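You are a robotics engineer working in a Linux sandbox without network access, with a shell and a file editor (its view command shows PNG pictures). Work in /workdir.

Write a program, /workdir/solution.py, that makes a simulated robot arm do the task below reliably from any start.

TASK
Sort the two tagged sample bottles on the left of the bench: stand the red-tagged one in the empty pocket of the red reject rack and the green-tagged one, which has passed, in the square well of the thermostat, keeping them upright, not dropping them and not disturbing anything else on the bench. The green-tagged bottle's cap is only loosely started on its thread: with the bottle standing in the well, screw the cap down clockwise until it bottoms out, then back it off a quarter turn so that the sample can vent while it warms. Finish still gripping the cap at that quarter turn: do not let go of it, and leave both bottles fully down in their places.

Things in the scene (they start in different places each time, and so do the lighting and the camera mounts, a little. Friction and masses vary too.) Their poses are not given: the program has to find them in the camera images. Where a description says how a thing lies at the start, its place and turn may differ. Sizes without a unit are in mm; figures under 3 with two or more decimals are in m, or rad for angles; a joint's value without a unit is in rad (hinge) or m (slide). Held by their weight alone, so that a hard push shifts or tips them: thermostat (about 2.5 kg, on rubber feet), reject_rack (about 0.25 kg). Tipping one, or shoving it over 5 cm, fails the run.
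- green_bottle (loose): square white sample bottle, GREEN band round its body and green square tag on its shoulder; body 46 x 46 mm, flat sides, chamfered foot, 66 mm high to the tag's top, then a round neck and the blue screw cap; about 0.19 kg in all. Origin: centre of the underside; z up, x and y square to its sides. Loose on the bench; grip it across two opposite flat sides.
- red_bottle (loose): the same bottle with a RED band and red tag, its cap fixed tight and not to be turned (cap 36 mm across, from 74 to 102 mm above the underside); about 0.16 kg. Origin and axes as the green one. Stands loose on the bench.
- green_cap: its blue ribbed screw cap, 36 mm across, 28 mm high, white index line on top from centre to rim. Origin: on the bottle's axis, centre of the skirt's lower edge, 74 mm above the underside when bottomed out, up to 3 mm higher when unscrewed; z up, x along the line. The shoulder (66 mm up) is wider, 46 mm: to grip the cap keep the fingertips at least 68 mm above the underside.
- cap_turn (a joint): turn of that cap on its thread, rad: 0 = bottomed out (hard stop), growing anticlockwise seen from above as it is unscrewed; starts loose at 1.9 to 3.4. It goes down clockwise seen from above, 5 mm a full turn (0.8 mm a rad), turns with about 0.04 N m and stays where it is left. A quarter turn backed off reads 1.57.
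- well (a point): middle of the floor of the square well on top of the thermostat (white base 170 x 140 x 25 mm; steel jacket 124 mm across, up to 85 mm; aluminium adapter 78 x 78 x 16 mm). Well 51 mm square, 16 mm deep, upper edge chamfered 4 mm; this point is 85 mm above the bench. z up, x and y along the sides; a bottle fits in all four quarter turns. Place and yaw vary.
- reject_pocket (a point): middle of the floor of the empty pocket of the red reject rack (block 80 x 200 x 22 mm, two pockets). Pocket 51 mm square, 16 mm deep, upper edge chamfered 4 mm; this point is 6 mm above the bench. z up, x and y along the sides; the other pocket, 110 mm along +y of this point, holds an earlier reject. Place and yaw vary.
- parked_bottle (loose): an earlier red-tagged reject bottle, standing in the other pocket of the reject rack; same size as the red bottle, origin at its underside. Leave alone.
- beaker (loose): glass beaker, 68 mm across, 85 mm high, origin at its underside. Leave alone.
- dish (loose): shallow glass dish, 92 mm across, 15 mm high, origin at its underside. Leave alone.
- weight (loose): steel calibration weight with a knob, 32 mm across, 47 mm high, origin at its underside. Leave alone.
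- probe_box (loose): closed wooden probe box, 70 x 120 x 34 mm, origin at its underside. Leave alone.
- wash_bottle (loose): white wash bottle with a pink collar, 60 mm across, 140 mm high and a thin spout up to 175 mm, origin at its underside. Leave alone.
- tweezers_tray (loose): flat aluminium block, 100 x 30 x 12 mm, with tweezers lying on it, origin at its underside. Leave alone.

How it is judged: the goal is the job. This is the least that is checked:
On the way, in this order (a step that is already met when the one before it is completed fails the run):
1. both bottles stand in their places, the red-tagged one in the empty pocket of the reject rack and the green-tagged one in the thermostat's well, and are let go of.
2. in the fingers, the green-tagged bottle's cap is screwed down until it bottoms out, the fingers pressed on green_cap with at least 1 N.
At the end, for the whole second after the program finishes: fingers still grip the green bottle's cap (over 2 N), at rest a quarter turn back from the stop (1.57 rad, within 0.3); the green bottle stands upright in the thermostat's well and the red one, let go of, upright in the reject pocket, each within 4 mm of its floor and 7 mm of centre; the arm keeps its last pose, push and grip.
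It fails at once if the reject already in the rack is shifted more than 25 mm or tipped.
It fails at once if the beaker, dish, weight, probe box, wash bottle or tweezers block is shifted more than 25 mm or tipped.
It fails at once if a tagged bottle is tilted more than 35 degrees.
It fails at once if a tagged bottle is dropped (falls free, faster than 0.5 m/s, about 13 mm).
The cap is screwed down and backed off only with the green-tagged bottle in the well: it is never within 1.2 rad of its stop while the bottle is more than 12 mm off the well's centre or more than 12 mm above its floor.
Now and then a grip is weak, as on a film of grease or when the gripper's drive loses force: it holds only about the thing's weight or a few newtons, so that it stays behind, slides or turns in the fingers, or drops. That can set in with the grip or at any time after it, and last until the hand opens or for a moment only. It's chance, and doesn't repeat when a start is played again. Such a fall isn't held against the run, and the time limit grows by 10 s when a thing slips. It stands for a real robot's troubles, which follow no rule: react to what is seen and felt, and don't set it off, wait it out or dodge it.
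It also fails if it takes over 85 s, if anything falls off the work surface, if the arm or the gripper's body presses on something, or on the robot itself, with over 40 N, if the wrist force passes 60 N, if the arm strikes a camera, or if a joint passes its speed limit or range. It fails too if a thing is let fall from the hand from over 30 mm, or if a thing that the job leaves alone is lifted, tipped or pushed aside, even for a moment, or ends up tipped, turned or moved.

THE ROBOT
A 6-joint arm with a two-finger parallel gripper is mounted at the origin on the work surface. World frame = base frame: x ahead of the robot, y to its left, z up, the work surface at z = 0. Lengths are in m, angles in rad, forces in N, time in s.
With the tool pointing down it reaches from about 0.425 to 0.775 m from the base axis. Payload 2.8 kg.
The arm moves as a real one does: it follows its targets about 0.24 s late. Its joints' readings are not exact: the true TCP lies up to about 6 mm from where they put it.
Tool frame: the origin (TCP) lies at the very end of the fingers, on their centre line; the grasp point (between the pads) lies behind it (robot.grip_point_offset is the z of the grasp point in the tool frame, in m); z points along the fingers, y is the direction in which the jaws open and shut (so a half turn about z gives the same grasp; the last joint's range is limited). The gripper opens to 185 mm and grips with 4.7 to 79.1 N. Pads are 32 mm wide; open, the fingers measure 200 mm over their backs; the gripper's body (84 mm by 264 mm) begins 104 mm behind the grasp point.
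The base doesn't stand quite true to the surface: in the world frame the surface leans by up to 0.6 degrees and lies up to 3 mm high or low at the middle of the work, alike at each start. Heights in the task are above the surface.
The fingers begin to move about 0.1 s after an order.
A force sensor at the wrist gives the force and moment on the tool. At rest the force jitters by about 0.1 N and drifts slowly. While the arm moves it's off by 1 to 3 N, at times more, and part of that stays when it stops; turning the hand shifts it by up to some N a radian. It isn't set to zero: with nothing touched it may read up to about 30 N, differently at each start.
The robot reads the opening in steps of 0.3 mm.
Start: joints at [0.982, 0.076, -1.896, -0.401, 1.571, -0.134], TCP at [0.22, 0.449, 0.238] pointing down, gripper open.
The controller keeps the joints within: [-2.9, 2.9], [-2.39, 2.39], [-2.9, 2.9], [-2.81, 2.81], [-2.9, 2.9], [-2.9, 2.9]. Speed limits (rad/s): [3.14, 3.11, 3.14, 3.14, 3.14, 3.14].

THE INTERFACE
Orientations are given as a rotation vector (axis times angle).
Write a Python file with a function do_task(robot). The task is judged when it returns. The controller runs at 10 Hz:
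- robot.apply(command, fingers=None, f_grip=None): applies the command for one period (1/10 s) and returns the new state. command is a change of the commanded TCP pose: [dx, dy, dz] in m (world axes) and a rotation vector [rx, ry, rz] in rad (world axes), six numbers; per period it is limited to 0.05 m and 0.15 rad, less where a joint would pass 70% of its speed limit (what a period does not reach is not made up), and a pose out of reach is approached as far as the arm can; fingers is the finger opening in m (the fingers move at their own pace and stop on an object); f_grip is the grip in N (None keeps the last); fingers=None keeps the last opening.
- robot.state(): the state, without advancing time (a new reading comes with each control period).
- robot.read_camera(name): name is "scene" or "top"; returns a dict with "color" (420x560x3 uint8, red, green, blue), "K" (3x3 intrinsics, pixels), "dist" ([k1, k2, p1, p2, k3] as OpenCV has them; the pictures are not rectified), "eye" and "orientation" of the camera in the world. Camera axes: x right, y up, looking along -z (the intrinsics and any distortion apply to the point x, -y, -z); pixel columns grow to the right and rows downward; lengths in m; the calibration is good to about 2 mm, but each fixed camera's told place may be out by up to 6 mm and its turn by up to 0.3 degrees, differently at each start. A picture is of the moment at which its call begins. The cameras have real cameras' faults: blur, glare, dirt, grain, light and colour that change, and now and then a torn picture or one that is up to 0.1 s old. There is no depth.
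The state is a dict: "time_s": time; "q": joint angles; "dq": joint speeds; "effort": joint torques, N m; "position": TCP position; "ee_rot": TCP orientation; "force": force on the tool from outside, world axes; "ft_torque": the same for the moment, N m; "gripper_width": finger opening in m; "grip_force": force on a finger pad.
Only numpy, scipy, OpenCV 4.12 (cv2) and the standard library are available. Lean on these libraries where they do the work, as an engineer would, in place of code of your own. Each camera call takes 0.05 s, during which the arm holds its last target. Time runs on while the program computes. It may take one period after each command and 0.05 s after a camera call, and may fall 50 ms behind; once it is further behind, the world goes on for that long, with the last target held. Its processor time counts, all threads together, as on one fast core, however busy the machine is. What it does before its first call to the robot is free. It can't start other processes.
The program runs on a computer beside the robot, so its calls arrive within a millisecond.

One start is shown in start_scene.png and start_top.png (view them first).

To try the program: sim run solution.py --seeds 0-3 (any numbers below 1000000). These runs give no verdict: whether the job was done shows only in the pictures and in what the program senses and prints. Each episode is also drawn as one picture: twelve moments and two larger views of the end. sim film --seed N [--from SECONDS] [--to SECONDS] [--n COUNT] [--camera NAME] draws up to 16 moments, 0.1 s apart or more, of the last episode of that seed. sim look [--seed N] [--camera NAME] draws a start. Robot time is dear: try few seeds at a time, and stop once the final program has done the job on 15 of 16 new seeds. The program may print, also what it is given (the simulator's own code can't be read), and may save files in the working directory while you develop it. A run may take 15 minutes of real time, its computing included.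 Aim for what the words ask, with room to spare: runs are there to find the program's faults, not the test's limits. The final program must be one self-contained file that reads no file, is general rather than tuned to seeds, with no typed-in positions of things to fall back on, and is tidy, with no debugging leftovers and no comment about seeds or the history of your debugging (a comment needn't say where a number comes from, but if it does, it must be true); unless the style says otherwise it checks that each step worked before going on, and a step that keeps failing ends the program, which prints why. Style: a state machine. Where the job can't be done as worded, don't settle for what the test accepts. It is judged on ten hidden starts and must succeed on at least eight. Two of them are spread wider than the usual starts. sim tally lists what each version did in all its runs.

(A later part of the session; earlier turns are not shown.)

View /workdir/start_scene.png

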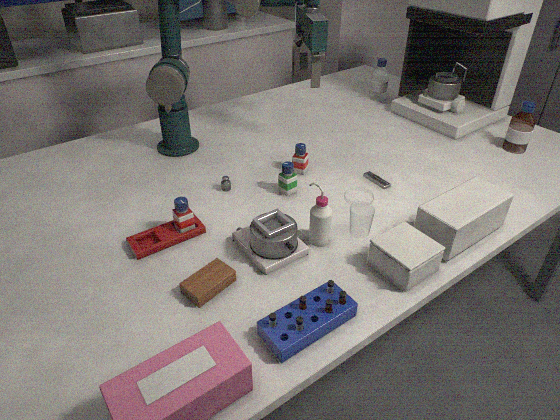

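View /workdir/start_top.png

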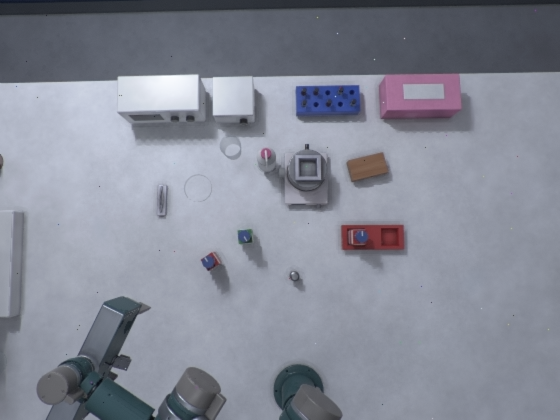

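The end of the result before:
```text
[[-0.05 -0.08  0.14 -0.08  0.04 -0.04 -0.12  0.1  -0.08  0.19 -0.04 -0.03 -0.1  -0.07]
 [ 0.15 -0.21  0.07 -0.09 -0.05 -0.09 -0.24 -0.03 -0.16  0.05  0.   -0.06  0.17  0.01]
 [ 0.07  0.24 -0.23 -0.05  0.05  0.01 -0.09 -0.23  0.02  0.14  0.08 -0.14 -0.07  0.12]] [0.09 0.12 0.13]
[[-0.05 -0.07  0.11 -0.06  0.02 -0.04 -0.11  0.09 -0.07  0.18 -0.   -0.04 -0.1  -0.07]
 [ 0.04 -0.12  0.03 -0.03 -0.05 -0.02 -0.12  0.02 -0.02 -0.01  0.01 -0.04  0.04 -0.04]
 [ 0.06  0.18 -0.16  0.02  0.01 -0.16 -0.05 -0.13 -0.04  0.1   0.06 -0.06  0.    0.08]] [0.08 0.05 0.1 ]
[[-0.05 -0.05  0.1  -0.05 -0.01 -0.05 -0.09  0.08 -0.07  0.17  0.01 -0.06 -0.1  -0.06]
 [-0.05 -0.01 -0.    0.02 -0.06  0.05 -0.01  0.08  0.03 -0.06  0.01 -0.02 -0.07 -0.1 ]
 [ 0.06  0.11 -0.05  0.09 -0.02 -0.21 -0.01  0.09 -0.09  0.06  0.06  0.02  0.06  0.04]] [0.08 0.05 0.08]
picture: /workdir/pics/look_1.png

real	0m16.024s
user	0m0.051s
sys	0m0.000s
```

```bash
cd /workdir; mkdir -p looks; for s in $(seq 200 235); do p=$(sim look --seed $s --camera top | awk '{print $2}'); mv $p looks/$s.png; done; python3 - <<'E'
import cv2,numpy as np
ims=[cv2.imread(f'looks/{s}.png') for s in range(200,236)];print(ims[0].shape)
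ims=[cv2.resize(i,(560,420))[120:320,120:450] for i in ims]
cv2.imwrite('pics/z.png',np.vstack([np.hstack(ims[i*6:i*6+6]) for i in range(6)]))
E
```

View /workdir/pics/z.png

```text
(420, 560, 3)
```

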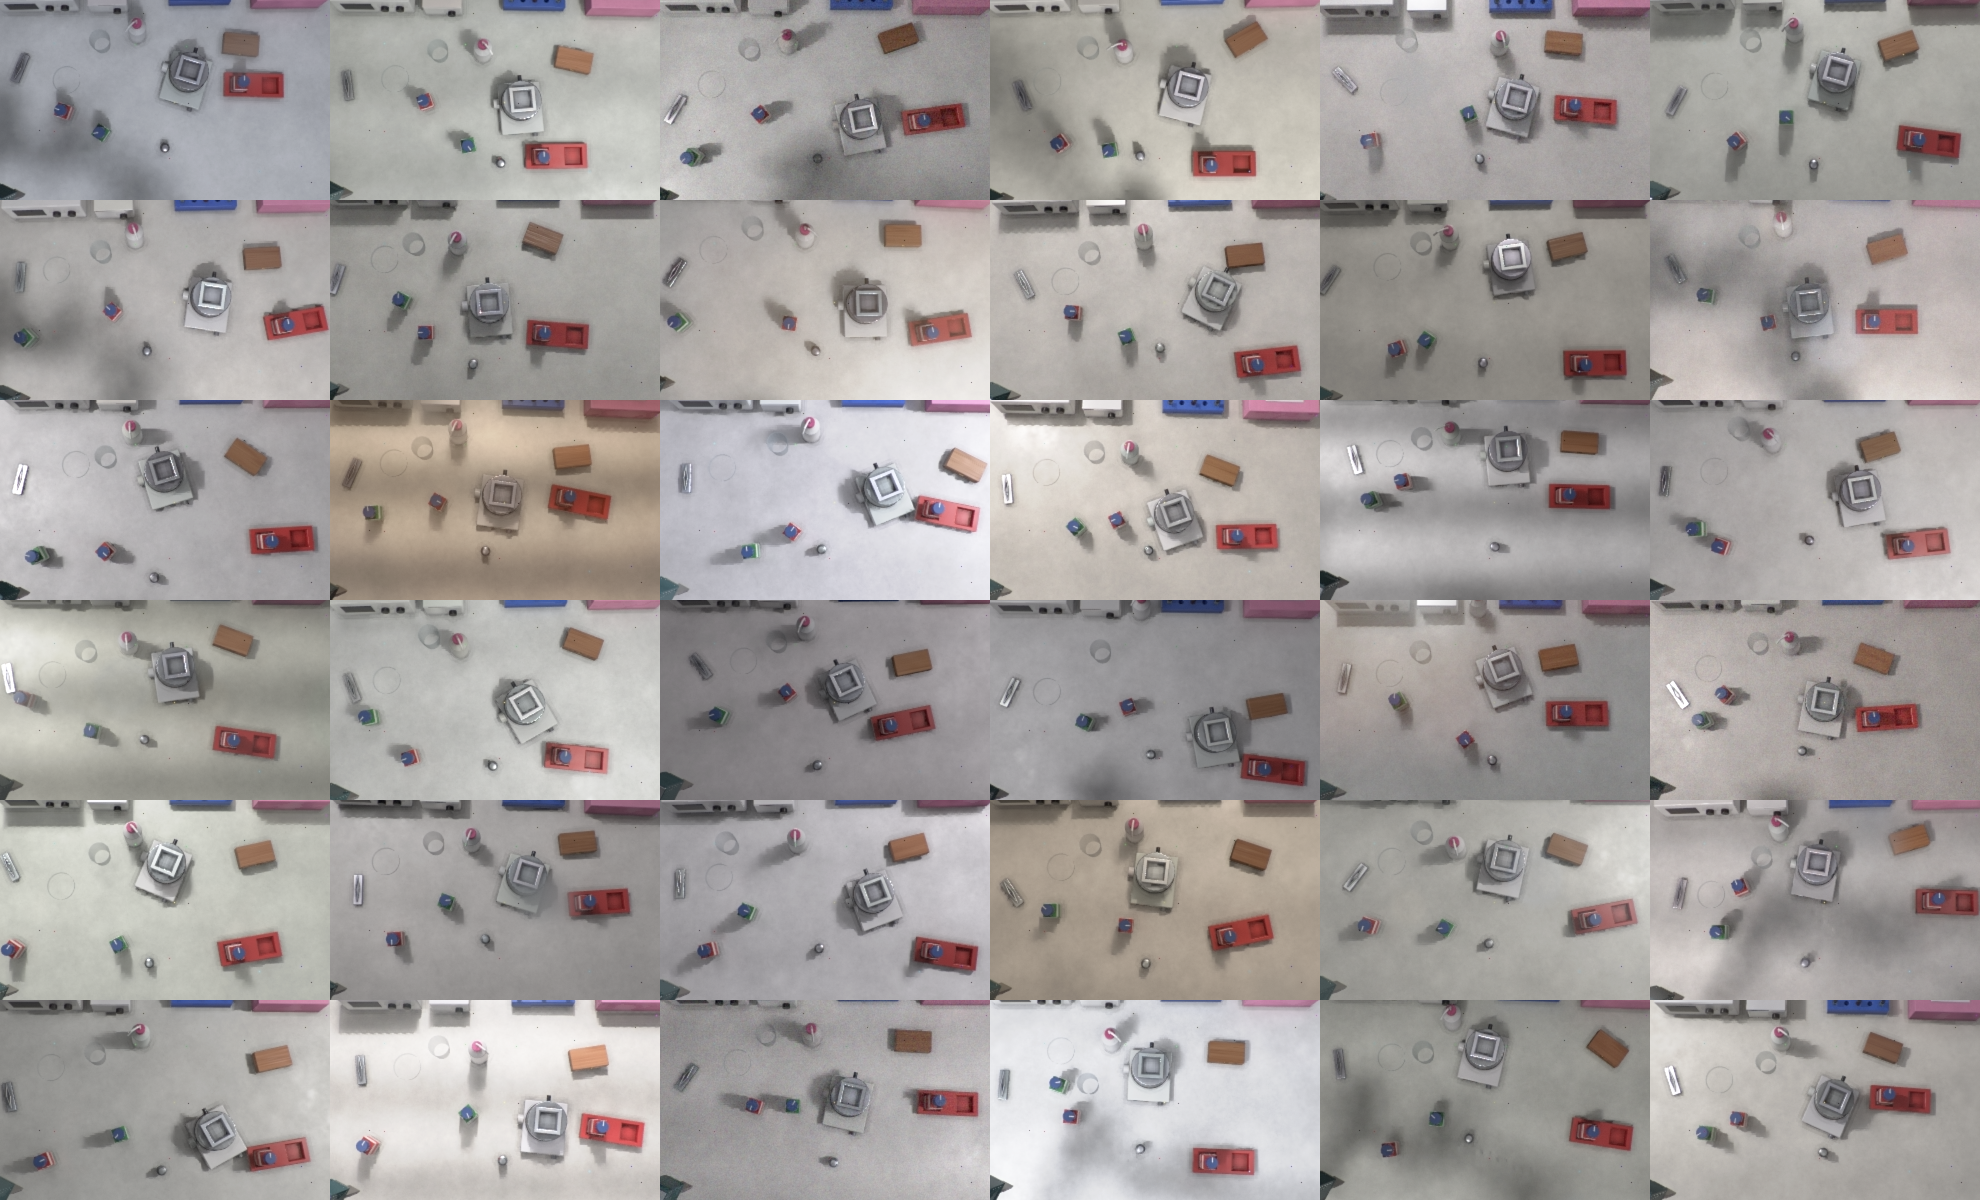

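```bash
cd /workdir; cat > solution.py <<'E'
"""Sort two tagged sample bottles, then screw down and vent the green one's cap.

Things are found by fitting simple 3-D models to the pictures of both cameras.
Cameras and arm are each out by more than a socket's play, so a held bottle is
lined up with its socket in one and the same picture and then lowered by feel.
The cap's stop is found by feel, and the quarter turn is checked on the cap's
index line. The job itself is the state machine in class Job.
"""
import copy
from collections import Counter
from dataclasses import dataclass
from typing import Callable

import cv2
import numpy as np
from scipy.optimize import approx_fprime, least_squares
from scipy.spatial.transform import Rotation

cv2.setNumThreads(1)

QUARTER = np.pi / 2
UP = np.array([0.0, 0.0, 1.0])
PERIOD = 0.1

# The things (m, rad).
BODY, SHOULDER = 0.046, 0.066
CAP, CAP_LOW, CAP_TOP = 0.036, 0.074, 0.102
THREAD = 0.005 / (2 * np.pi)
LOOSE_TURNS = (1.9, 3.4)
SOCKET, SOCKET_DEPTH, CHAMFER = 0.051, 0.016, 0.004
WELL_FLOOR, POCKET_FLOOR, POCKET_PITCH = 0.085, 0.006, 0.110
SPOUT_TOP, SPOUT_REACH = 0.175, 0.06
BEAKER, BEAKER_TOP = 0.068, 0.085

# The cell.
BENCH_PLANE = (-0.002, -0.004, 0.004)   # height at x = 0.55, y = 0; slopes along x and y
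ARM_ERROR = 0.0065
WRIST_RANGE = 2.8
PAD_WIDTH = 0.032

# How the job is done.
GRIP_HEIGHT = 0.034                     # fingertips above a bottle's underside
CAP_GRIP_HEIGHT = 0.079
GRIP_FORCE = 20.0
PICK_OPENING, RELEASE_OPENING, CAP_OPENING = 0.080, 0.064, 0.056
TRAVEL_HEIGHT = 0.175                   # fingertips above the bench
GAUGE_GAP, HOVER_GAP = 0.035, 0.008     # a held bottle's underside above the socket's rim
GAUGE_TURN = 0.9
STOP_TORQUE = 0.12
BACKLASH = 0.15                         # hand turn lost while the bottle turns in the well


class Failure(Exception):
    """The job cannot go on."""


class Slipped(Exception):
    """The bottle's body is no longer between the fingers."""


def wrap(angle, period=2 * np.pi):
    return (angle + period / 2) % period - period / 2


def heading(angle):
    return np.array([np.cos(angle), np.sin(angle), 0.0])


def bearing(vector):
    return np.arctan2(vector[1], vector[0])


def span(vector):
    """Horizontal length."""
    return np.hypot(vector[0], vector[1])


def on_bench(xy, height=0.0):
    """The point at a height above the slightly leaning bench."""
    level, slope_x, slope_y = BENCH_PLANE
    return np.array([xy[0], xy[1], height + level + slope_x * (xy[0] - 0.55) + slope_y * xy[1]])


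# ---------------------------------------------------------------- cameras

class Camera:
    def __init__(self, shot):
        self.K, self.dist = np.array(shot["K"]), np.array(shot["dist"])
        self.eye = np.array(shot["eye"])
        self.axes = Rotation.from_rotvec(shot["orientation"]).as_matrix() * [1, -1, -1]

    def project(self, points):
        """Pixels of an array of points; cv2.projectPoints is too slow for whole grids."""
        local = (points - self.eye) @ self.axes
        x, y = local[..., 0] / local[..., 2], local[..., 1] / local[..., 2]
        k1, k2, p1, p2, k3 = self.dist
        r = x * x + y * y
        radial = 1 + r * (k1 + r * (k2 + r * k3))
        u = x * radial + 2 * p1 * x * y + p2 * (r + 2 * x * x)
        v = y * radial + 2 * p2 * x * y + p1 * (r + 2 * y * y)
        return np.stack([u, v], -1) * np.diag(self.K)[:2] + self.K[:2, 2]

    def slide(self, point, z):
        """The point at height z that falls on the same pixel as the given one."""
        ray = point - self.eye
        return self.eye + ray * (z - self.eye[2]) / ray[2]

    def moved(self, shift, turn):
        other = copy.copy(self)
        other.eye = self.eye + shift
        other.axes = Rotation.from_rotvec(turn).as_matrix() @ self.axes
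        return other


def reconcile(cameras, sightings):
    """Bundle adjustment: nudge both cameras until they agree on where things are.

    sightings[camera] lists the same things as that camera alone places them.
    Returns the corrected cameras and the agreed points.
    """
    pixels = {name: cam.project(np.array(sightings[name])) for name, cam in cameras.items()}
    first = np.array(sightings["top"])

    def unpack(v):
        nudged = {name: cam.moved(0.003 * shift, 0.0022 * turn)
                  for (name, cam), (shift, turn) in zip(cameras.items(), v[:12].reshape(2, 2, 3))}
        return nudged, first + 0.001 * np.pad(v[12:].reshape(-1, 2), ((0, 0), (0, 1)))

    def residual(v):
        nudged, points = unpack(v)
        errors = [cam.project(points) - pixels[name] for name, cam in nudged.items()]
        return np.r_[np.ravel(errors) / 0.3, v[:12]]

    return unpack(least_squares(residual, np.zeros(12 + 2 * len(first)), loss="soft_l1", f_scale=2).x)


# ---------------------------------------------------------------- coarse search

PLAN_STEP, PLAN_LOW, PLAN_HIGH = 0.003, np.array([0.20, -0.66]), np.array([0.92, 0.63])
PLAN_GRID = np.stack(np.meshgrid(*map(np.arange, PLAN_LOW, PLAN_HIGH, [PLAN_STEP] * 2)), -1)


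def plan_view(view, z):
    """The picture resampled as a map of the level plane at height z."""
    cam, image = view
    points = np.dstack([PLAN_GRID, np.full(PLAN_GRID.shape[:2], z)])
    return cv2.remap(image, cam.project(points).astype(np.float32), None, cv2.INTER_LINEAR,
                     borderMode=cv2.BORDER_REPLICATE)


def tint(rgb, colour):
    """How strongly a colour shows in values scaled so that white is 1."""
    r, g, b = np.moveaxis(rgb, -1, 0)
    excess = {"red": r - np.maximum(g, b) - 1.5 * np.abs(g - b), "green": g - np.maximum(r, b),
              "blue": b - np.maximum(r, g), "pink": np.minimum(r - g, 2 * (b - g))}[colour]
    return excess / ((r + g + b) / 3 + 0.15)


def tint_map(view, z, colour):
    plan = plan_view(view, z)
    small = cv2.resize(plan, None, fx=0.25, fy=0.25, interpolation=cv2.INTER_AREA)
    bench = cv2.resize(cv2.medianBlur(small.astype(np.uint8), 25), plan.shape[1::-1])
    return np.clip(tint(plan / (bench + np.float32(1)), colour), 0, 0.3)


def stencil(size, distance):
    """Kernel that is 1 where distance(x, y) is negative."""
    n = int(size / PLAN_STEP / 2)
    y, x = np.mgrid[-n:n + 1, -n:n + 1] * PLAN_STEP
    return np.clip(0.5 - distance(x, y) / PLAN_STEP, 0, 1).astype(np.float32)


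def oblong(yaw, length, width):
    c, s = np.cos(yaw), np.sin(yaw)
    return lambda x, y: np.maximum(abs(c * x + s * y) - length / 2, abs(c * y - s * x) - width / 2)


def circle(diameter):
    return lambda x, y: np.hypot(x, y) - diameter / 2


def outline(shape, offset=0.0, width=0.008):
    return lambda x, y: abs(shape(x, y) - offset) - width / 2


def contrast(plan, size, core, surround):
    """Mean over one shape minus mean over another, at every place of the map."""
    a, b = stencil(size, core), stencil(size, surround)
    return cv2.filter2D(plan, -1, a / a.sum() - b / b.sum(), borderType=cv2.BORDER_REPLICATE)


def blobs(view, z, colour, diameter):
    shape = circle(diameter)
    score = contrast(tint_map(view, z, colour), diameter + 0.07, shape, outline(shape, 0.028))
    return np.maximum(score, 0)


def peak(score):
    _, value, _, (column, row) = cv2.minMaxLoc(score)
    return value, PLAN_GRID[row, column]


def near(point, radius):
    return np.linalg.norm(PLAN_GRID - point[:2], axis=-1) < radius


def spot_rack(view):
    """Score, middle of the empty pocket, yaw."""
    red = tint_map(view, POCKET_FLOOR + SOCKET_DEPTH, "red")
    found = []
    for yaw in np.radians(np.arange(-90, 90, 7.5)):
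        block = oblong(yaw, 0.08, 0.2)
        found.append((*peak(contrast(red, 0.26, block, outline(block, 0.012, 0.016))), yaw))
    score, middle, yaw = max(found, key=lambda f: f[0])
    blue = blobs(view, POCKET_FLOOR + CAP_TOP, "blue", CAP)
    half = heading(yaw + QUARTER)[:2] * POCKET_PITCH / 2
    if blue[near(middle - half, 0.02)].sum() > blue[near(middle + half, 0.02)].sum():
        half, yaw = -half, yaw + np.pi
    return score, middle - half, yaw


def spot_well(view):
    """Score, middle and yaw of the adapter's bright square frame."""
    grey = cv2.cvtColor(plan_view(view, WELL_FLOOR + SOCKET_DEPTH), cv2.COLOR_RGB2GRAY)
    grey -= cv2.GaussianBlur(grey, (0, 0), 3)
    found = []
    for yaw in np.radians(np.arange(-45, 45, 7.5)):
        frame = stencil(0.1, outline(oblong(yaw, 0.068, 0.068), width=0.01))
        frame -= cv2.GaussianBlur(frame, (0, 0), 3)
        score = cv2.matchTemplate(np.pad(grey, len(frame) // 2), frame, cv2.TM_CCOEFF_NORMED)
        found.append((*peak(score), yaw))
    return max(found, key=lambda f: f[0])


def spot_bottle(views, colour, height, parked):
    """Score and place of a blue cap over a tag of the colour, other than the parked bottle."""
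    top, scene = views["top"], views["scene"]
    score = np.sqrt(blobs(top, height + CAP_TOP, "blue", CAP) * blobs(top, height + SHOULDER, colour, 0.06))
    score += np.sqrt(blobs(scene, height + 0.09, "blue", CAP) * blobs(scene, height + 0.045, colour, 0.06)) / 2
    score[near(parked, 0.06)] = 0
    return peak(score)


def spot_wash_bottle(view):
    return peak(blobs(view, 0.13, "pink", 0.03))[1]


def spot_beaker(view):
    """The glass shows as a faint grey band between its rim and its bottom."""
    def shade(z):
        grey = np.log(cv2.cvtColor(plan_view(view, z), cv2.COLOR_RGB2GRAY) + 5)
        return cv2.GaussianBlur(grey, (0, 0), 0.7)

    def ring_step(grey, diameter, sign):
        dx, dy = (np.clip(sign * np.gradient(grey, axis=a), -0.012, 0.012) for a in (1, 0))
        ring = stencil(0.09, outline(circle(diameter), width=0.004))
        y, x = np.indices(ring.shape) - len(ring) // 2
        ring /= ring.sum() * np.maximum(np.hypot(x, y), 1)
        return np.maximum(cv2.filter2D(dx, -1, ring * x) + cv2.filter2D(dy, -1, ring * y), 0)

    return peak(ring_step(shade(BEAKER_TOP), BEAKER, 1) * ring_step(shade(0.0), 0.052, -1))[1]


# ---------------------------------------------------------------- models
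# A model is a list of layers from back to front, a layer a list of (material, face),
# a face a convex polygon whose corners run anticlockwise seen from outside.

def rectangle(centre, yaw, length, width=None):
    x, y = heading(yaw) * length / 2, heading(yaw + QUARTER) * (width or length) / 2
    return centre + np.array([x + y, y - x, -x - y, x - y])


def walls(material, low, high):
    return [(material, np.array([low[i - 1], low[i], high[i], high[i - 1]])) for i in range(4)]


def cylinder(cam, material, base, height, diameter):
    """Two layers: side and top."""
    angles = bearing(cam.eye - base) - QUARTER + np.arange(16) * np.pi / 8
    rim = np.column_stack([np.cos(angles), np.sin(angles), 0 * angles]) * diameter * 0.506
    top = base + height * UP
    return [[(material, np.vstack([base + rim[:9:2], top - rim[:9:2]]))], [(material, top + rim)]]


def bottle_model(cam, base, yaw, turn=0.0, hidden=0.003):
    """Body and cap have the widths that fit the pictures best, a little under the true ones."""
    foot, band_low, band_high, top = (rectangle(base + h * UP, yaw, 0.043)
                                      for h in (hidden, 0.024, 0.048, SHOULDER))
    body = (walls("white", foot, band_low) + walls("tag", band_low, band_high)
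            + walls("white", band_high, top) + [("tag", top)])
    neck = cylinder(cam, "white", base + SHOULDER * UP, CAP_LOW - SHOULDER, 0.027)[0]
    cap = cylinder(cam, "cap", base + (CAP_LOW + turn * THREAD) * UP, CAP_TOP - CAP_LOW, 0.035)
    return [body, neck] + cap


def seated_model(cam, base, yaw, turn=0.0):
    return bottle_model(cam, base, yaw, turn, hidden=SOCKET_DEPTH - CHAMFER)


def index_line_model(base, turn, direction):
    """The line looks 2 mm higher than the cap's outline puts it."""
    middle = base + (CAP_TOP + turn * THREAD + 0.0022) * UP + 0.0095 * heading(direction)
    return [[("line", rectangle(middle, direction, 0.016, 0.003))]]


def socket_model(floor, yaw, low, high):
    """A socket in a block with the given lower and upper outlines."""
    bottom = rectangle(floor, yaw, SOCKET)
    throat = bottom + (SOCKET_DEPTH - CHAMFER) * UP
    mouth = rectangle(floor + SOCKET_DEPTH * UP, yaw, SOCKET + 2 * CHAMFER)
    return [[("socket", bottom)] + walls("socket", throat, bottom),
            walls("block", low, high) + walls("block", high, mouth) + walls("block", mouth, throat)]


def well_model(cam, floor, yaw):
    low = rectangle(floor, yaw, 0.078)
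    jacket = cylinder(cam, "steel", floor - 0.06 * UP, 0.06, 0.124)
    return jacket + socket_model(floor, yaw, low, low + SOCKET_DEPTH * UP)


def rack_model(cam, floor, yaw):
    pitch = heading(yaw + QUARTER) * POCKET_PITCH
    low = rectangle(floor + pitch / 2 - POCKET_FLOOR * UP, yaw, 0.08, 0.2)
    high = low + (POCKET_FLOOR + SOCKET_DEPTH) * UP
    return socket_model(floor, yaw, low, high) + seated_model(cam, floor + pitch, yaw)


def with_fingers(cam, layers, tcp, yaw, opening, length=0.12):
    for side in (heading(yaw + QUARTER), heading(yaw - QUARTER)):
        def section(inner, outer, height):
            middle = tcp + side * (opening + inner + outer) / 2 + height * UP
            return rectangle(middle, yaw, PAD_WIDTH, outer - inner)

        pad = walls("pad", section(0, 0.002, 0), section(0, 0.002, 0.056))
        blade = walls("finger", section(0.002, 0.007, 0), section(0.002, 0.007 + 0.052 * length, length))
        in_front = (cam.eye - tcp) @ side > opening / 2
        layers = layers + [pad, blade] if in_front else [blade, pad] + layers
    return layers


# ---------------------------------------------------------------- model fitting

EDGE_WIDTH = 1.4    # pixels
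FEATURES = np.array([[0.1, 0.2, 0.04], [0.5, -0.42, -0.08], [-0.17, -0.33, 0.5]])  # favours hue over shade


def coverage(corners, pixels):
    """Share of each pixel that a face covers; none if it is turned away."""
    edges = np.concatenate([corners[1:], corners[:1]]) - corners
    if corners[:, 0] @ edges[:, 1] - corners[:, 1] @ edges[:, 0] > -1e-6:
        return np.zeros(pixels.shape[1])
    normals = edges[:, ::-1] * [1, -1] / (np.hypot(edges[:, :1], edges[:, 1:]) * EDGE_WIDTH + 1e-9)
    inside = np.clip(normals @ pixels - np.sum(normals * corners, 1)[:, None] + 0.5, 0, 1)
    if len(corners) == 4:
        return np.maximum(inside[0] + inside[2] - 1, 0) * np.maximum(inside[1] + inside[3] - 1, 0)
    return inside.min(0)


class Patch:
    """The pixels round a model, compared with that model in whatever colours suit best.

    Faces of one material are drawn towards a common colour. What the model leaves
    free is explained by a gradient and, if given, a picture of the empty scene.
    """

    def __init__(self, view, region, backdrop=None, margin=3):
        self.cam, image = view
        corners = self.cam.project(np.vstack([face for layer in region for _, face in layer]))
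        hull = cv2.convexHull(np.round(corners).astype(np.int32))
        mask = cv2.fillConvexPoly(np.zeros(image.shape[:2], np.uint8), hull, 1)
        rows, columns = np.nonzero(cv2.polylines(mask, [hull], True, 1, 2 * margin))
        if len(rows) < 30:
            raise Failure("a thing is outside a camera's view")
        self.pixels = np.array([columns, rows], float)
        self.values = image[rows, columns] @ FEATURES.T
        self.weights = np.ones(len(rows))
        self.ground = np.vstack([self.weights, (self.pixels - self.pixels.mean(1, keepdims=True)) / 10])
        if backdrop is not None:
            self.ground = np.vstack([self.ground, FEATURES @ backdrop[rows, columns].T / 50])

    def residual(self, layers):
        materials, faces = zip(*(item for layer in layers for item in layer))
        outlines = np.split(self.cam.project(np.vstack(faces)), np.cumsum([len(f) for f in faces])[:-1])
        cover = np.array([coverage(corners, self.pixels) for corners in outlines])
        free = np.ones(len(self.weights))
        for layer in np.split(cover, np.cumsum([len(layer) for layer in layers])[:-1])[::-1]:
            total = layer.sum(0)
            layer *= free / np.maximum(total, 1)
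            free = free * np.maximum(1 - total, 0)

        basis = np.vstack([cover, free * self.ground])
        self.materials, self.areas = np.array(materials), cover.sum(1)
        alike = self.materials[:, None] == self.materials
        spread = np.zeros((len(basis), len(basis)))
        spread[:len(faces), :len(faces)] = np.eye(len(faces)) - alike / alike.sum(0)
        weighted = basis * self.weights ** 2
        self.colours = np.linalg.solve(weighted @ basis.T + 2 * spread + 1e-4 * np.eye(len(basis)),
                                       weighted @ self.values)
        self.errors = self.values - basis.T @ self.colours
        return np.vstack([self.errors * self.weights[:, None], np.sqrt(2) * spread @ self.colours]).ravel()

    def cost(self, layers):
        return np.sum(self.residual(layers) ** 2)

    def discount_outliers(self, layers):
        self.residual(layers)
        size = np.linalg.norm(self.errors, axis=1)
        self.weights = 1 / np.hypot(1, size / (4 * np.median(size) + 1))

    def colour(self, material):
        """RGB of a material in the last comparison."""
        share = (self.areas + 1e-6) * (self.materials == material)
        return np.linalg.solve(FEATURES, share @ self.colours[:len(share)] / share.sum())

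    def shows(self, colour):
        """Whether the last comparison found a bottle with a tag of this colour."""
        white = np.maximum(self.colour("white"), 10)
        return tint(self.colour("tag") / white, colour) > 0.04 and tint(self.colour("cap") / white, "blue") > 0.03


def fit(view, model, start, scale, scans=(), region=None, backdrop=None, margin=3):
    """Parameters with which model(parameters) explains the picture best, and the patch.

    Each scan is a list of offsets of which the best is taken before the fine fit.
    """
    region = region or model
    best, scale = np.array(start, float), np.array(scale)
    for offsets in scans:
        patch = Patch(view, region(best), backdrop, margin + 3)
        best = min((best + offset for offset in offsets), key=lambda p: patch.cost(model(p)))
    for robust in (False, True):
        patch = Patch(view, region(best), backdrop, margin)
        if robust:
            patch.discount_outliers(model(best))

        def residual(step):
            return np.r_[patch.residual(model(best + step * scale)), 0.3 * step]

        best = best + scale * least_squares(
            residual, np.zeros(len(best)), lambda step: approx_fprime(step, residual, 0.1),
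            method="lm", ftol=2e-3, xtol=1e-2, max_nfev=10, x_scale=1.0).x
    patch.residual(model(best))
    return best, patch


def shifts(cam, point, along, across, size):
    """Offsets of the first two of `size` parameters, along and across the line of sight."""
    sight = bearing(point - cam.eye)
    return [np.pad((a * heading(sight) + b * heading(sight + QUARTER))[:2], (0, size - 2))
            for a in along for b in across]


def locate(view, model, point, yaw, search=0.0, any_yaw=False, backdrop=None):
    """Fit model(cam, point, yaw) at the point's height. Returns point, yaw and patch."""
    cam, scans = view[0], []
    if search:
        steps = np.linspace(-search, search, 5)
        scans.append(shifts(cam, point, steps, 0.7 * steps, 3))
    if any_yaw:
        scans.append([(0, 0, a) for a in np.arange(6) * QUARTER / 6])
    p, patch = fit(view, lambda p: model(cam, np.r_[p[:2], point[2]], p[2]), [*point[:2], yaw],
                   [0.001, 0.001, 0.02], scans, backdrop=backdrop)
    return np.r_[p[:2], point[2]], p[2], patch


def read_index_line(view, layers, base, turn):
    """Direction of the line on the cap of a fitted bottle, or None if it cannot be made out."""
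    cap_top = seated_model(view[0], base, 0.0, turn)[-1:]
    patch = Patch(view, cap_top, margin=1)
    plain = patch.cost(layers)
    directions = np.radians(np.arange(0, 360, 5))
    gains = np.zeros(len(directions))
    for i, direction in enumerate(directions):
        cost = patch.cost(layers + index_line_model(base, turn, direction))
        if patch.colour("line").sum() > patch.colour("cap").sum():
            gains[i] = plain - cost
    best = directions[np.argmax(gains)]
    rival = gains[np.abs(wrap(directions - best)) > 0.9].max()
    return best if gains.max() > max(2 * rival, 0.08 * plain) else None


# ---------------------------------------------------------------- the arm

class Arm:
    """The hand points straight down throughout; a pose is (x, y, z, yaw)."""

    def __init__(self, robot):
        self.robot = robot
        self.state = robot.state()
        self.target = np.r_[self.state["position"], 0.0]
        self.target[3] = wrap(self.yaw)
        self.holding = False
        self.zero = self.state["force"]

    @property
    def position(self):
        return self.state["position"]

    @property
    def yaw(self):
        x_axis = Rotation.from_rotvec(self.state["ee_rot"]).apply([1, 0, 0])
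        return self.target[3] + wrap(bearing(x_axis) - self.target[3])

    @property
    def opening(self):
        return self.state["gripper_width"]

    @property
    def force(self):
        return self.state["force"] - self.zero

    @property
    def twist(self):
        return self.state["ft_torque"][2]

    def grips(self, width):
        return abs(self.opening - width) < 0.003 and self.state["grip_force"] > GRIP_FORCE / 2

    def wrist_angle(self, point, yaw):
        """The last joint's angle, roughly, if the hand stood over the point at this yaw."""
        return self.state["q"][5] + bearing(point) - bearing(self.position) - (yaw - self.yaw)

    def nearest_yaw(self, point, yaw):
        """Of the equivalent grasps, the one that is soonest reached."""
        options = self.yaw + wrap(yaw - self.yaw, np.pi) + np.array([0, -np.pi, np.pi])
        options = [a for a in options if abs(self.wrist_angle(point, a)) < WRIST_RANGE]
        return min(options, key=lambda a: abs(a - self.yaw))

    def step(self, shift=(0, 0, 0), turn=0.0, **hand):
        self.state = self.robot.apply([*shift, 0.0, 0.0, turn], **hand)
        self.target = self.target + np.r_[shift, turn]
        if self.holding and self.opening < BODY - 0.004:
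            raise Slipped

    def wait(self, periods):
        for _ in range(periods):
            self.step()

    def settle(self):
        for _ in range(8):
            self.step()
            if np.abs(self.state["dq"]).max() < 0.015:
                return

    def tare(self):
        readings = []
        for _ in range(2):
            self.step()
            readings.append(self.state["force"])
        self.zero = np.mean(readings, 0)

    def relax(self):
        """Take the target back to where the hand is, which ends any push."""
        self.step(np.clip(self.position - self.target[:3], -0.025, 0.025))

    def move(self, point, yaw=None, speed=0.28, guard=None, **hand):
        """Go smoothly along an arc round the base. False if stopped by a force over `guard`."""
        def polar(p, angle):
            return np.array([span(p), bearing(p), p[2], angle])

        start = polar(self.target, self.target[3])
        change = polar(point, self.target[3] if yaw is None else yaw) - start
        length = np.linalg.norm(change[:3] * [1, start[0] + change[0] / 2, 1])
        turn = max(abs(change[3]) / 0.9, abs(change[3] - change[1]) / 1.2)
        duration = max(length / speed, np.sqrt(length / 0.25), turn)
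        for u in np.linspace(0, 1, int(duration / PERIOD) + 3)[1:]:
            radius, azimuth, z, angle = start + change * u * u * (3 - 2 * u)
            self.step(radius * heading(azimuth) + z * UP - self.target[:3], angle - self.target[3], **hand)
            if guard and np.linalg.norm(self.force) > guard:
                self.relax()
                return False
        return True

    def rise(self, z, **options):
        if z > self.target[2] + 0.001:
            self.move(np.r_[self.target[:2], z], **options)

    def open(self, width):
        self.holding = False
        self.step(fingers=width, f_grip=GRIP_FORCE)
        self.wait(3)

    def close(self, width):
        """Close gently on a thing of this width. True if it is firmly held."""
        for opening in np.arange(self.opening, width - 0.008, -0.009)[1:]:
            self.step(fingers=opening, f_grip=GRIP_FORCE)
        self.step(fingers=0.0)
        for _ in range(6):
            self.step()
            if self.grips(width):
                return True
        return False

    def give(self, slack):
        """A sideways step that gives way to any force over `slack`."""
        side = self.force * [1, 1, 0]
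        size = span(side)
        return side / max(size, 1e-6) * min(0.00012 * max(size - slack, 0), 0.0006)

    def lower_until_touch(self, expected, limit):
        """Lower the hand, giving way sideways, until it is borne up. False at z = limit."""
        self.tare()
        pressed = 0
        for _ in range(90):
            load = self.force[2]
            pressed = pressed + 1 if load > 3.0 else 0
            if pressed >= 4:
                return True
            if self.target[2] < limit:
                break
            if load > 1.5:
                drop = np.clip(0.0001 * (5.0 - load), -0.001, 0.0004)
            else:
                drop = 0.0012 if self.target[2] > expected + 0.002 else 0.0006
            self.step(self.give(0.8) - drop * UP)
        return False


# ---------------------------------------------------------------- the job

@dataclass
class Socket:
    model: Callable
    floor: np.ndarray           # as the scene camera sees it
    yaw: float
    reach: np.ndarray           # the same point as the arm's joints count it


@dataclass
class Bottle:
    colour: str
    turn: float                 # how far its cap is taken to be unscrewed
    base: np.ndarray
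    yaw: float
    socket: Socket

    def model(self, cam, base, yaw):
        return bottle_model(cam, base, yaw, self.turn)

    def seated(self, cam, base, yaw):
        return seated_model(cam, base, yaw, self.turn)


@dataclass
class Hold:
    """How a bottle sits in the hand."""
    hang: float                 # underside below the fingertips, as the joints count it
    seen_hang: float            # the same in the pictures
    forward: float = 0.0        # offset along the pads' width


class Job:
    """Each state is a method that does one step, checks it and returns the next state."""

    MAX_VISITS = 5

    def __init__(self, robot):
        self.robot = robot
        self.arm = Arm(robot)
        self.home = self.arm.target.copy()
        self.cameras = {}
        self.todo = []
        self.backdrop = self.parked = self.wash_bottle = self.obstacles = None
        self.hold = self.stop_direction = None
        self.cap_turn = LOOSE_TURNS[1]

    def run(self):
        state, visits = self.survey, Counter()
        reason = None
        while state:
            key = (state.__name__, len(self.todo))
            visits[key] += 1
            if visits[key] > self.MAX_VISITS:
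                raise Failure(f"'{state.__name__}' keeps failing; last trouble: {reason}")
            try:
                outcome = state()
            except Slipped:
                outcome = self.rescue, "the bottle slipped from the grip"
            state, trouble = outcome if isinstance(outcome, tuple) else (outcome, None)
            if trouble:
                reason = trouble
                self.report(f"{key[0]}: {trouble}")

    def report(self, text):
        print(f"{self.arm.state['time_s']:5.1f} s  {text}")

    @property
    def bottle(self):
        return self.todo[0]

    # ---- looking

    def look(self, name="scene", frames=3):
        """Camera and picture; the median of several frames hides grain and torn frames."""
        shots = [self.robot.read_camera(name) for _ in range(frames)]
        cam = self.cameras.setdefault(name, Camera(shots[0]))
        return cam, np.sort([shot["color"] for shot in shots], axis=0)[frames // 2].astype(np.float32)

    def facing(self, point):
        """The yaw at which the scene camera looks straight through between the fingers."""
        return bearing(point - self.cameras["scene"].eye)

    def look_at_hold(self, gauge=False):
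        """Where the held bottle's underside is seen, or None. Notes any slide in the fingers.

        With `gauge`, for a hand turned aside, also measures the offset along the pads.
        """
        arm, hold, bottle = self.arm, self.hold, self.bottle
        view = self.look()
        cam, tcp, yaw = view[0], arm.position, arm.yaw
        in_socket = tcp[2] - hold.hang < bottle.socket.floor[2] + SOCKET_DEPTH / 2
        shape = bottle.seated if in_socket else bottle.model

        def underside(p):
            return np.r_[p[:2], tcp[2] - p[2]] + heading(yaw) * (p[3] if gauge else hold.forward)

        def model(p, length=0.12):
            return with_fingers(cam, shape(cam, underside(p), yaw), np.r_[p[:2], tcp[2]], yaw, BODY, length)

        start = np.r_[(tcp + bottle.socket.floor - bottle.socket.reach)[:2], hold.seen_hang, [0.0] * gauge]
        size, scans = len(start), []
        slides = [np.eye(size)[2] * s for s in np.arange(-0.006, 0.031, 0.006)]
        if gauge:
            scans.append(shifts(cam, tcp, np.linspace(-0.014, 0.014, 5), np.linspace(-0.01, 0.01, 5), size))
        scans.append([a + b for a in shifts(cam, tcp, [-0.006, 0, 0.006], [0], size) for b in slides])
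        p, patch = fit(view, model, start, [0.001] * size, scans, lambda p: model(p, 0.06), self.backdrop)
        if not patch.shows(bottle.colour):
            return None

        slide = p[2] - hold.seen_hang
        if gauge:
            hold.hang += slide - np.clip(slide, -ARM_ERROR, ARM_ERROR)
            hold.seen_hang, hold.forward = p[2], p[3]
        elif abs(slide) > 0.005:
            hold.hang += slide
            hold.seen_hang = p[2]
        return cam.slide(underside(p), tcp[2] - hold.hang)

    def held_base(self):
        """The held bottle's underside as the joints count it."""
        return self.arm.position + heading(self.arm.yaw) * self.hold.forward - self.hold.hang * UP

    def note_socket(self, seen):
        """Update where the arm must go to meet the socket, from the held bottle's seen place."""
        socket = self.bottle.socket
        socket.reach[:2] = (self.held_base() + socket.floor - seen)[:2]

    def over_socket(self, gap, yaw):
        """The fingertips' place with the held bottle centred at a gap above the rim."""
        lift = SOCKET_DEPTH + gap + self.hold.hang
        return self.bottle.socket.reach - heading(yaw) * self.hold.forward + lift * UP

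    def look_at_seat(self, view):
        """Base and yaw of the bottle if it is seen standing on its socket's floor, else None."""
        bottle, socket = self.bottle, self.bottle.socket
        base, yaw, patch = locate(view, bottle.seated, socket.floor, socket.yaw, 0.008, backdrop=self.backdrop)
        square = abs(wrap(yaw - socket.yaw, QUARTER)) < 0.25
        return (base, yaw) if patch.shows(bottle.colour) and square and span(base - socket.floor) < 0.006 else None

    # ---- planning

    def pick_yaw(self):
        """Across whichever pair of sides leaves fingers and hand the most room."""
        bottle = self.bottle
        others = self.obstacles + [(other.base, 0.033) for other in self.todo[1:]]

        def room(yaw):
            fingers, hand = oblong(yaw, PAD_WIDTH, PICK_OPENING + 0.025), oblong(yaw, 0.084, 0.264)
            gaps = [fingers(*(centre[:2] - bottle.base[:2])) - radius for centre, radius in others]
            gaps.append(hand(*(self.wash_bottle - bottle.base[:2])) - SPOUT_REACH)
            return min(*gaps, 0.04) - 0.002 * abs(yaw - self.arm.yaw)

        return max((self.arm.nearest_yaw(bottle.base, bottle.yaw + a) for a in (0, QUARTER)), key=room)

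    def travel(self, point, yaw, extra=0.0, **hand):
        """Rise, then cross to above the point, higher if the way passes the wash bottle."""
        here, wash = self.arm.target, self.wash_bottle
        radii, azimuths = np.linspace([span(here), bearing(here)], [span(point), bearing(point)], 30).T
        passing = min(span(r * heading(a)[:2] - wash) for r, a in zip(radii, azimuths))
        height = TRAVEL_HEIGHT if passing > SPOUT_REACH + 0.07 else SPOUT_TOP + 0.07
        z = max(height + extra, point[2])
        self.arm.rise(z)
        self.arm.move(np.r_[point[:2], z], yaw, **hand)

    # ---- states: finding things

    def survey(self):
        self.cameras = {}
        views = {name: self.look(name, 5) for name in ("top", "scene")}
        rack_score, pocket_xy, rack_yaw = spot_rack(views["top"])
        well_score, well_xy, well_yaw = spot_well(views["top"])
        if rack_score < 0.08 or well_score < 0.45:
            return self.survey, "the reject rack or the thermostat is not to be seen"
        self.parked = pocket_xy + heading(rack_yaw + QUARTER)[:2] * POCKET_PITCH
        turns = {"red": 0.0, "green": np.mean(LOOSE_TURNS)}
        things = {"pocket": (rack_model, on_bench(pocket_xy, POCKET_FLOOR), rack_yaw)}
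        for colour, turn in turns.items():
            score, xy = spot_bottle(views, colour, 0.0, self.parked)
            if score < 0.04:
                return self.survey, f"the {colour}-tagged bottle is not to be seen"
            things[colour] = (lambda *pose, turn=turn: bottle_model(*pose, turn), on_bench(xy), 0.0)
        things["well"] = (well_model, on_bench(well_xy, WELL_FLOOR), well_yaw)

        seen, yaws, offset = {"top": [], "scene": []}, {}, np.zeros(3)
        for name, (model, point, yaw) in things.items():
            point, top_yaw, _ = locate(views["top"], model, point, yaw, any_yaw=name in turns)
            seen["top"].append(point)
            search = 0.016 if name == "pocket" else 0.01
            point, yaw, _ = locate(views["scene"], model, point + offset, top_yaw, search)
            seen["scene"].append(point)
            yaws[name] = top_yaw + wrap(yaw - top_yaw, QUARTER) / 2
            offset = np.mean(np.subtract(seen["scene"], seen["top"]), 0)

        told = self.cameras["scene"]
        self.cameras, points = reconcile(self.cameras, seen)
        points, cam = dict(zip(things, points)), self.cameras["scene"]
        floors = {name: cam.slide(cam.eye + cam.axes @ told.axes.T @ (point - told.eye), point[2])
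                  for name, point in zip(things, seen["scene"])}
        if max(span(floors[name] - points[name]) for name in things) > 0.006:
            return self.survey, "the two cameras disagree"

        self.todo = [Bottle(colour, turns[colour], points[colour], yaws[colour],
                            Socket(things[place][0], floors[place], yaws[place], points[place]))
                     for colour, place in (("red", "pocket"), ("green", "well"))]
        top = self.cameras["top"], views["top"][1]
        self.backdrop = views["scene"][1]
        self.wash_bottle = spot_wash_bottle(top)
        self.obstacles = [(points["well"], 0.085), (spot_beaker(top), BEAKER / 2), (self.parked, 0.033)]
        return self.approach

    def find_again(self):
        """Clear the view and look where the bottle has got to."""
        arm, bottle, socket = self.arm, self.bottle, self.bottle.socket
        arm.open(max(arm.opening, RELEASE_OPENING))
        self.travel(self.home[:3], arm.nearest_yaw(self.home, self.home[3]), extra=0.03)
        arm.settle()
        views = {name: self.look(name) for name in ("top", "scene")}
        cam = self.cameras["scene"]

        rim = socket.floor[2] + SOCKET_DEPTH
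        score, xy, z = max(((*spot_bottle(views, bottle.colour, z, self.parked), z) for z in (0.0, rim)),
                           key=lambda found: found[0])
        point, yaw, from_top = locate(views["top"], bottle.model, np.r_[xy, z], 0.0, 0.006, any_yaw=True)
        if score < 0.04 or not from_top.shows(bottle.colour):
            return self.find_again, f"the {bottle.colour}-tagged bottle is not seen standing anywhere"

        def model(p):
            return bottle.model(cam, self.cameras["top"].slide(point, p[0]), p[1])

        heights = [(h - z, 0) for h in np.arange(0, rim + 0.01, 0.005)]
        (z, yaw), from_side = fit(views["scene"], model, [z, yaw], [0.001, 0.02], [heights],
                                  lambda p: model([0, yaw]) + model([rim, yaw]))
        if not from_side.shows(bottle.colour):
            return self.find_again, f"the {bottle.colour}-tagged bottle does not stand upright"
        bottle.base, bottle.yaw = self.cameras["top"].slide(point, z), yaw
        if z < 0.006 and span(bottle.base - socket.floor) > 0.03:
            bottle.base = on_bench(bottle.base)
        if span(bottle.base - socket.floor) < 0.007 and z < socket.floor[2] + 0.004:
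            return self.next_bottle
        return self.approach

    # ---- states: moving a bottle

    def approach(self):
        arm, base = self.arm, self.bottle.base
        self.travel(base + (CAP_TOP + 0.03) * UP, self.pick_yaw(), fingers=PICK_OPENING)
        arm.move(base + (CAP_TOP + 0.02) * UP)
        arm.tare()
        if not arm.move(base + GRIP_HEIGHT * UP, speed=0.06, guard=8.0):
            return self.find_again, "the fingers met something on the way down"
        arm.settle()
        return self.grip

    def grip(self):
        arm = self.arm
        arm.tare()
        if not arm.close(BODY):
            arm.open(PICK_OPENING)
            if not arm.close(BODY):
                return self.find_again, "no firm grip on the bottle's sides"
        hang = arm.position[2] - self.bottle.base[2]
        self.hold, arm.holding = Hold(hang, hang), True
        return self.lift

    def lift(self):
        """Lift a little and feel whether the bottle's weight comes along."""
        arm, start = self.arm, self.arm.target[:3]
        arm.move(start + 0.012 * UP)
        arm.settle()
        arm.wait(1)
        if arm.force[2] < -0.7 and arm.grips(BODY):
            return self.carry
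        arm.move(start, speed=0.015, guard=6.0)
        arm.settle()
        arm.open(PICK_OPENING)
        arm.move(start)
        return self.grip, "the grip does not bear the bottle"

    def carry(self):
        """Bring the bottle over its socket, turned aside to show how it sits in the hand."""
        arm, socket = self.arm, self.bottle.socket
        front = self.facing(socket.floor)
        square = front + wrap(socket.yaw - front, QUARTER)
        yaw = arm.nearest_yaw(socket.reach, front + np.copysign(GAUGE_TURN, square - front))
        point = self.over_socket(GAUGE_GAP, yaw)
        self.travel(point, yaw)
        arm.move(point, speed=0.15)
        arm.settle()
        seen = self.look_at_hold(gauge=True)
        if seen is None:
            return self.rescue, "the bottle is not seen in the hand"
        self.note_socket(seen)
        return self.align

    def align(self):
        arm, socket = self.arm, self.bottle.socket
        front = self.facing(socket.floor)
        yaw = arm.nearest_yaw(socket.reach, front + wrap(socket.yaw - front, QUARTER))
        for _ in range(3):
            point = self.over_socket(HOVER_GAP, yaw)
            arm.rise(point[2])
            arm.move(point, yaw, speed=0.05)
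            arm.settle()
            seen = self.look_at_hold()
            if seen is None:
                return self.rescue, "the bottle is not seen in the hand"
            self.note_socket(seen)
            point = self.over_socket(HOVER_GAP, yaw)
            if np.linalg.norm(point - arm.position) < 0.004:
                arm.move(np.r_[(arm.target[:3] + point - arm.position)[:2], point[2] - 0.003])
                return self.insert
        return self.insert, "the bottle does not keep its place over the socket"

    def insert(self):
        arm, socket = self.arm, self.bottle.socket
        down = socket.reach[2] + self.hold.hang
        touched = arm.lower_until_touch(down, down - 0.009)
        felt = self.held_base()[2]
        arm.step(-0.0002 * UP + 0.7 * (arm.position - arm.target[:3]))
        arm.settle()
        seen = self.look_at_hold()
        if seen is None:
            return self.rescue, "the bottle is not seen in the hand"
        on_floor = self.cameras["scene"].slide(seen, socket.floor[2])
        deep = touched and felt < socket.reach[2] + 0.005
        if span(on_floor - socket.floor) < (0.007 if deep else 0.004):
            self.note_socket(on_floor)
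            if deep:
                socket.reach[2] = felt
            return self.release
        return self.align, f"the bottle stopped {1000 * (seen[2] - socket.floor[2]):.0f} mm above the floor"

    def release(self):
        arm = self.arm
        arm.open(RELEASE_OPENING)
        arm.rise(self.bottle.socket.reach[2] + CAP_TOP + 0.03, speed=0.15)
        arm.settle()
        if self.look_at_seat(self.look()) is None:
            return self.find_again, "the bottle is not seen standing in its socket"
        return self.next_bottle

    def next_bottle(self):
        self.report(f"the {self.bottle.colour}-tagged bottle stands in its place")
        if len(self.todo) == 1:
            return self.read_cap
        self.todo.pop(0)
        return self.approach

    def rescue(self):
        """If the fingers have still caught the bottle somewhere, stand it back where it was."""
        arm, base = self.arm, self.bottle.base
        arm.holding = False
        arm.wait(3)
        if arm.opening > 0.015:
            if span(arm.position - base) > 0.02:
                self.travel(base, arm.target[3], extra=0.05)
            if arm.opening > 0.015:
                arm.move(np.r_[base[:2], min(arm.target[2], base[2] + CAP_TOP + 0.01)], speed=0.1)
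                arm.settle()
                arm.lower_until_touch(base[2], base[2] + GRIP_HEIGHT - 0.005)
                arm.relax()
        return self.find_again

    # ---- states: the cap

    def read_cap(self):
        """With the hand open above the cap, tell from the index line how far it is unscrewed."""
        arm, socket = self.arm, self.bottle.socket
        above = socket.reach + (CAP_TOP + 0.03) * UP
        if span(arm.position - above) > 0.02:
            self.travel(above, arm.nearest_yaw(above, self.facing(above)))
        elif arm.opening < CAP_OPENING - 0.005:
            arm.open(CAP_OPENING)
        if abs(arm.position[2] - above[2]) > 0.005:
            arm.move(above, speed=0.15)
            arm.settle()
        view = self.look(frames=5)
        seat = self.look_at_seat(view)
        if seat is None:
            return self.find_again, "the bottle is not seen standing in the well"
        base, yaw = seat
        line = read_index_line(view, self.bottle.seated(view[0], base, yaw), base, self.bottle.turn)
        if line is not None and self.stop_direction is None:
            # Bottomed out, the line is square to a side; the range at the start tells which.
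            least = LOOSE_TURNS[0] + 0.05
            turn = least + (line - yaw - least) % QUARTER
            self.stop_direction = line - turn + wrap(socket.yaw - yaw, QUARTER)
        if line is not None:
            self.cap_turn = max((line - self.stop_direction + 0.5) % (2 * np.pi) - 0.5, 0.0)
        return self.grip_cap

    def grip_cap(self):
        """Take the cap so that the hand will end up with the index line in view."""
        arm, socket = self.arm, self.bottle.socket
        yaw = self.facing(socket.floor) + self.cap_turn - QUARTER
        highest = arm.yaw + arm.wrist_angle(socket.reach, arm.yaw) + WRIST_RANGE
        yaw = highest - (highest - yaw) % np.pi
        arm.move(socket.reach + (CAP_TOP + 0.015) * UP, yaw, fingers=CAP_OPENING)
        arm.tare()
        if not arm.move(socket.reach + CAP_GRIP_HEIGHT * UP, speed=0.04, guard=8.0):
            return self.read_cap, "the fingers met something on the way down to the cap"
        arm.settle()
        arm.tare()
        if not arm.close(CAP):
            return self.read_cap, "no firm grip on the cap"
        return self.screw_down

    def turn_cap(self, turn):
        """One period of turning: follow the thread and give way to side loads."""
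        arm = self.arm
        shift = arm.give(1.5)
        if span(arm.target[:3] + shift - self.bottle.socket.reach) > 0.005:
            shift = np.zeros(3)
        ease = np.clip(0.00005 * (arm.force[2] - 6.0), 0.0, 0.0003)
        arm.step(shift + (turn * THREAD + ease) * UP, turn)

    def screw_down(self):
        arm, start = self.arm, self.arm.yaw
        twists = [arm.twist] * 8
        while arm.twist - np.median(twists[-8:-2]) < STOP_TORQUE:
            left = self.cap_turn - (start - arm.target[3])
            if left < -0.8 or arm.state["q"][5] > WRIST_RANGE - 0.05 or not arm.grips(CAP):
                arm.settle()
                return self.read_cap, "the cap's stop was not reached"
            twists.append(arm.twist)
            self.turn_cap(-0.08 if left > 0.3 else -0.035)
        running = np.median(twists[-8:-2])
        arm.step(turn=arm.yaw - 0.02 - arm.target[3])
        arm.wait(3)
        if arm.twist - running < STOP_TORQUE:
            self.cap_turn -= start - arm.yaw
            return self.screw_down, "the resistance did not last"
        if self.stop_direction is not None and start - arm.yaw < self.cap_turn - QUARTER / 2:
            self.stop_direction += QUARTER * round((self.cap_turn - start + arm.yaw) / QUARTER)
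        self.report(f"the cap has bottomed out after {start - arm.yaw:.2f} rad")
        return self.back_off

    def back_off(self):
        arm = self.arm
        turn = arm.yaw + QUARTER + BACKLASH - arm.target[3]
        for step in np.diff(turn * (1 - np.cos(np.linspace(0, np.pi, 28))) / 2):
            self.turn_cap(step)
        for _ in range(5):
            self.turn_cap(0.0)
        self.cap_turn = self.bottle.turn = QUARTER
        return self.check_vent

    def check_vent(self):
        """Make sure that the cap came back with the fingers and the bottle is still down."""
        arm, bottle, socket = self.arm, self.bottle, self.bottle.socket
        if not arm.grips(CAP):
            return self.read_cap, "the grip on the cap has gone weak"
        view = self.look(frames=5)
        cam, yaw = view[0], arm.yaw

        def model(p, length=0.12):
            base = np.r_[p[:2], socket.floor[2]]
            return with_fingers(cam, bottle.seated(cam, base, p[2]), base + p[3] * UP, yaw, CAP, length)

        p, patch = fit(view, model, [*socket.floor[:2], socket.yaw, CAP_GRIP_HEIGHT],
                       [0.001, 0.001, 0.02, 0.001], region=lambda p: model(p, 0.03), backdrop=self.backdrop)
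        base = np.r_[p[:2], socket.floor[2]]
        if not patch.shows(bottle.colour) or span(base - socket.floor) > 0.006:
            return self.read_cap, "the bottle is not seen fully down in the well"
        if self.stop_direction is not None:
            if abs(wrap(yaw - self.facing(base), np.pi)) > 0.6:
                return self.read_cap, "a finger hides the index line"
            line = read_index_line(view, model(p), base, QUARTER)
            if line is not None:
                turn = wrap(line - self.stop_direction - (p[2] - socket.yaw))
                if abs(turn - QUARTER) > 0.22:
                    return self.read_cap, f"the index line shows {turn:.2f} rad, not a quarter turn"
                self.report(f"done: the index line shows the cap {turn:.2f} rad back from its stop")
                return None
        self.report("done: a quarter turn back by the wrist; the index line could not be read")
        return None


def do_task(robot):
    try:
        Job(robot).run()
    except Failure as failure:
        print(f"Stopped: {failure}")
E
cat > devtail.py <<'E'


# ======== dev logging
import pickle, os
_do = do_task
class _Proxy:
    def __init__(s, r): s.r=r; s.L=[]; s.I=[]; s.tag=''; s.job=None
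    def state(s): return s.r.state()
    def read_camera(s,n): return s.r.read_camera(n)
    def apply(s,c,**k):
        st=s.r.apply(c,**k); s.L.append((s.tag,s.job.arm.target+np.r_[c[:3],c[5]],st)); return st
def _wrapstate(name):
    f=getattr(Job,name)
    def g(self,*a,**k):
        self.robot.tag=name; self.robot.job=self
        return f(self,*a,**k)
    g.__name__=name; setattr(Job,name,g)
for _n in 'survey find_again approach grip lift carry align insert release rescue read_cap grip_cap screw_down back_off check_vent'.split(): _wrapstate(_n)
_P=[None]; _fit=fit; _F=[]
def fit(view,model,*a,**k):
    p,patch=_fit(view,model,*a,**k)
    _F.append((_P[0].tag,_P[0].job.arm.state['time_s'],len(_P[0].I)-1,view[0].__dict__,model(p),p,view[0].eye[0]>1))
    return p,patch
_look=Job.look
def look(self,name='scene',frames=3):
    v=_look(self,name,frames); self.robot.I.append((self.robot.tag,name,v[1].astype(np.uint8))); return v
Job.look=look
_lh=Job.look_at_hold
def lh(self,gauge=False):
    r=_lh(self,gauge); s=self.bottle.socket; h=self.hold
    if r is not None: self.report('  %s off %s hang %.1f vis %.1f fwd %.1f handeye %s'%(self.robot.tag,((r-s.floor)*1e3).round(1),h.hang*1e3,_F[-1][5][2]*1e3,h.forward*1e3,((r-self.held_base())*1e3).round(1)[:2]))
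    return r
Job.look_at_hold=lh
_ls=Job.look_at_seat
def ls(self,view):
    r=_ls(self,view); p=_F[-1][5]; s=self.bottle.socket
    self.report('  seat %s yaw %.2f'%(((p[:2]-s.floor[:2])*1e3).round(1),p[2]-s.yaw)); return r
Job.look_at_seat=ls
_gc=Job.grip_cap
def gc(self):
    self.report('  predicted turn %.2f stopdir %s'%(self.cap_turn,self.stop_direction)); return _gc(self)
gc.__name__='grip_cap'; Job.grip_cap=gc
def do_task(robot):
    P=_P[0]=_Proxy(robot)
    try: _do(P)
    finally:
        k='%.0f'%(1e5*robot.read_camera('top')['eye'][0]); print('KEY',k)
        pickle.dump((P.L,P.I,_F),open('data/k%s.pkl'%k,'wb'))
E
cat > go.sh <<'E'
cd /workdir; cat solution.py devtail.py > dev.py; [ -n "$2" ] && cat $2 >> dev.py
sim run dev.py --seeds $1 > last.log; python3 - <<'P'
import re,os
t=open('last.log').read()
for s,k in re.findall(r'seed (\d+): .*?KEY (\d+)',t,re.S): os.rename(f'data/k{k}.pkl',f'data/run{s}.pkl')
print(re.sub(r'.*(KEY|printed:).*\n','',t).replace('peaks (forces smoothed over 0.04 s; joint_speed as a share of its limit)',''))
P
cat last.log >> all.log
E
cat > t9.py <<'E'
import solution as S, numpy as np, pickle, cv2, time
class R:
    def __init__(s,k): s.s,s.fr=pickle.load(open(f'data/s{k}.pkl','rb')); s.i=0
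    def state(s): return s.s
    def read_camera(s,n): s.i+=1; return s.fr[n][s.i%7]
ims=[]
for k in range(14):
    j=S.Job(R(k)); t=time.process_time(); o=j.survey(); t=time.process_time()-t
    print(k,o if isinstance(o,tuple) else 'ok',round(t,1),[(b.base.round(3),round(j.pick_yaw(),2)) for b in j.todo],j.wash_bottle,j.obstacles and j.obstacles[1][0])
cam=S.Camera(R(3).fr['top'][0])
for s in range(200,236):
    im=cv2.imread(f'looks/{s}.png'); v=(cam,im[...,::-1].astype(np.float32))
    r=S.spot_rack(v);w=S.spot_well(v);print('%.2f %.2f'%(r[0],w[0]),end='; ')
    for xy,z,c in((r[1],.02,(255,255,0)),(w[1],.1,(0,255,255)),(S.spot_wash_bottle(v),.13,(0,255,0)),(S.spot_beaker(v),.085,(255,0,255))):
        cv2.circle(im,cam.project(np.r_[xy,z]).astype(int),12,c,1)
    ims.append(im[120:320,120:450])
cv2.imwrite('pics/z.png',np.vstack([np.hstack(ims[i*6:i*6+6]) for i in range(6)]))
E
export OMP_NUM_THREADS=1 OPENBLAS_NUM_THREADS=1; python3 t9.py
```

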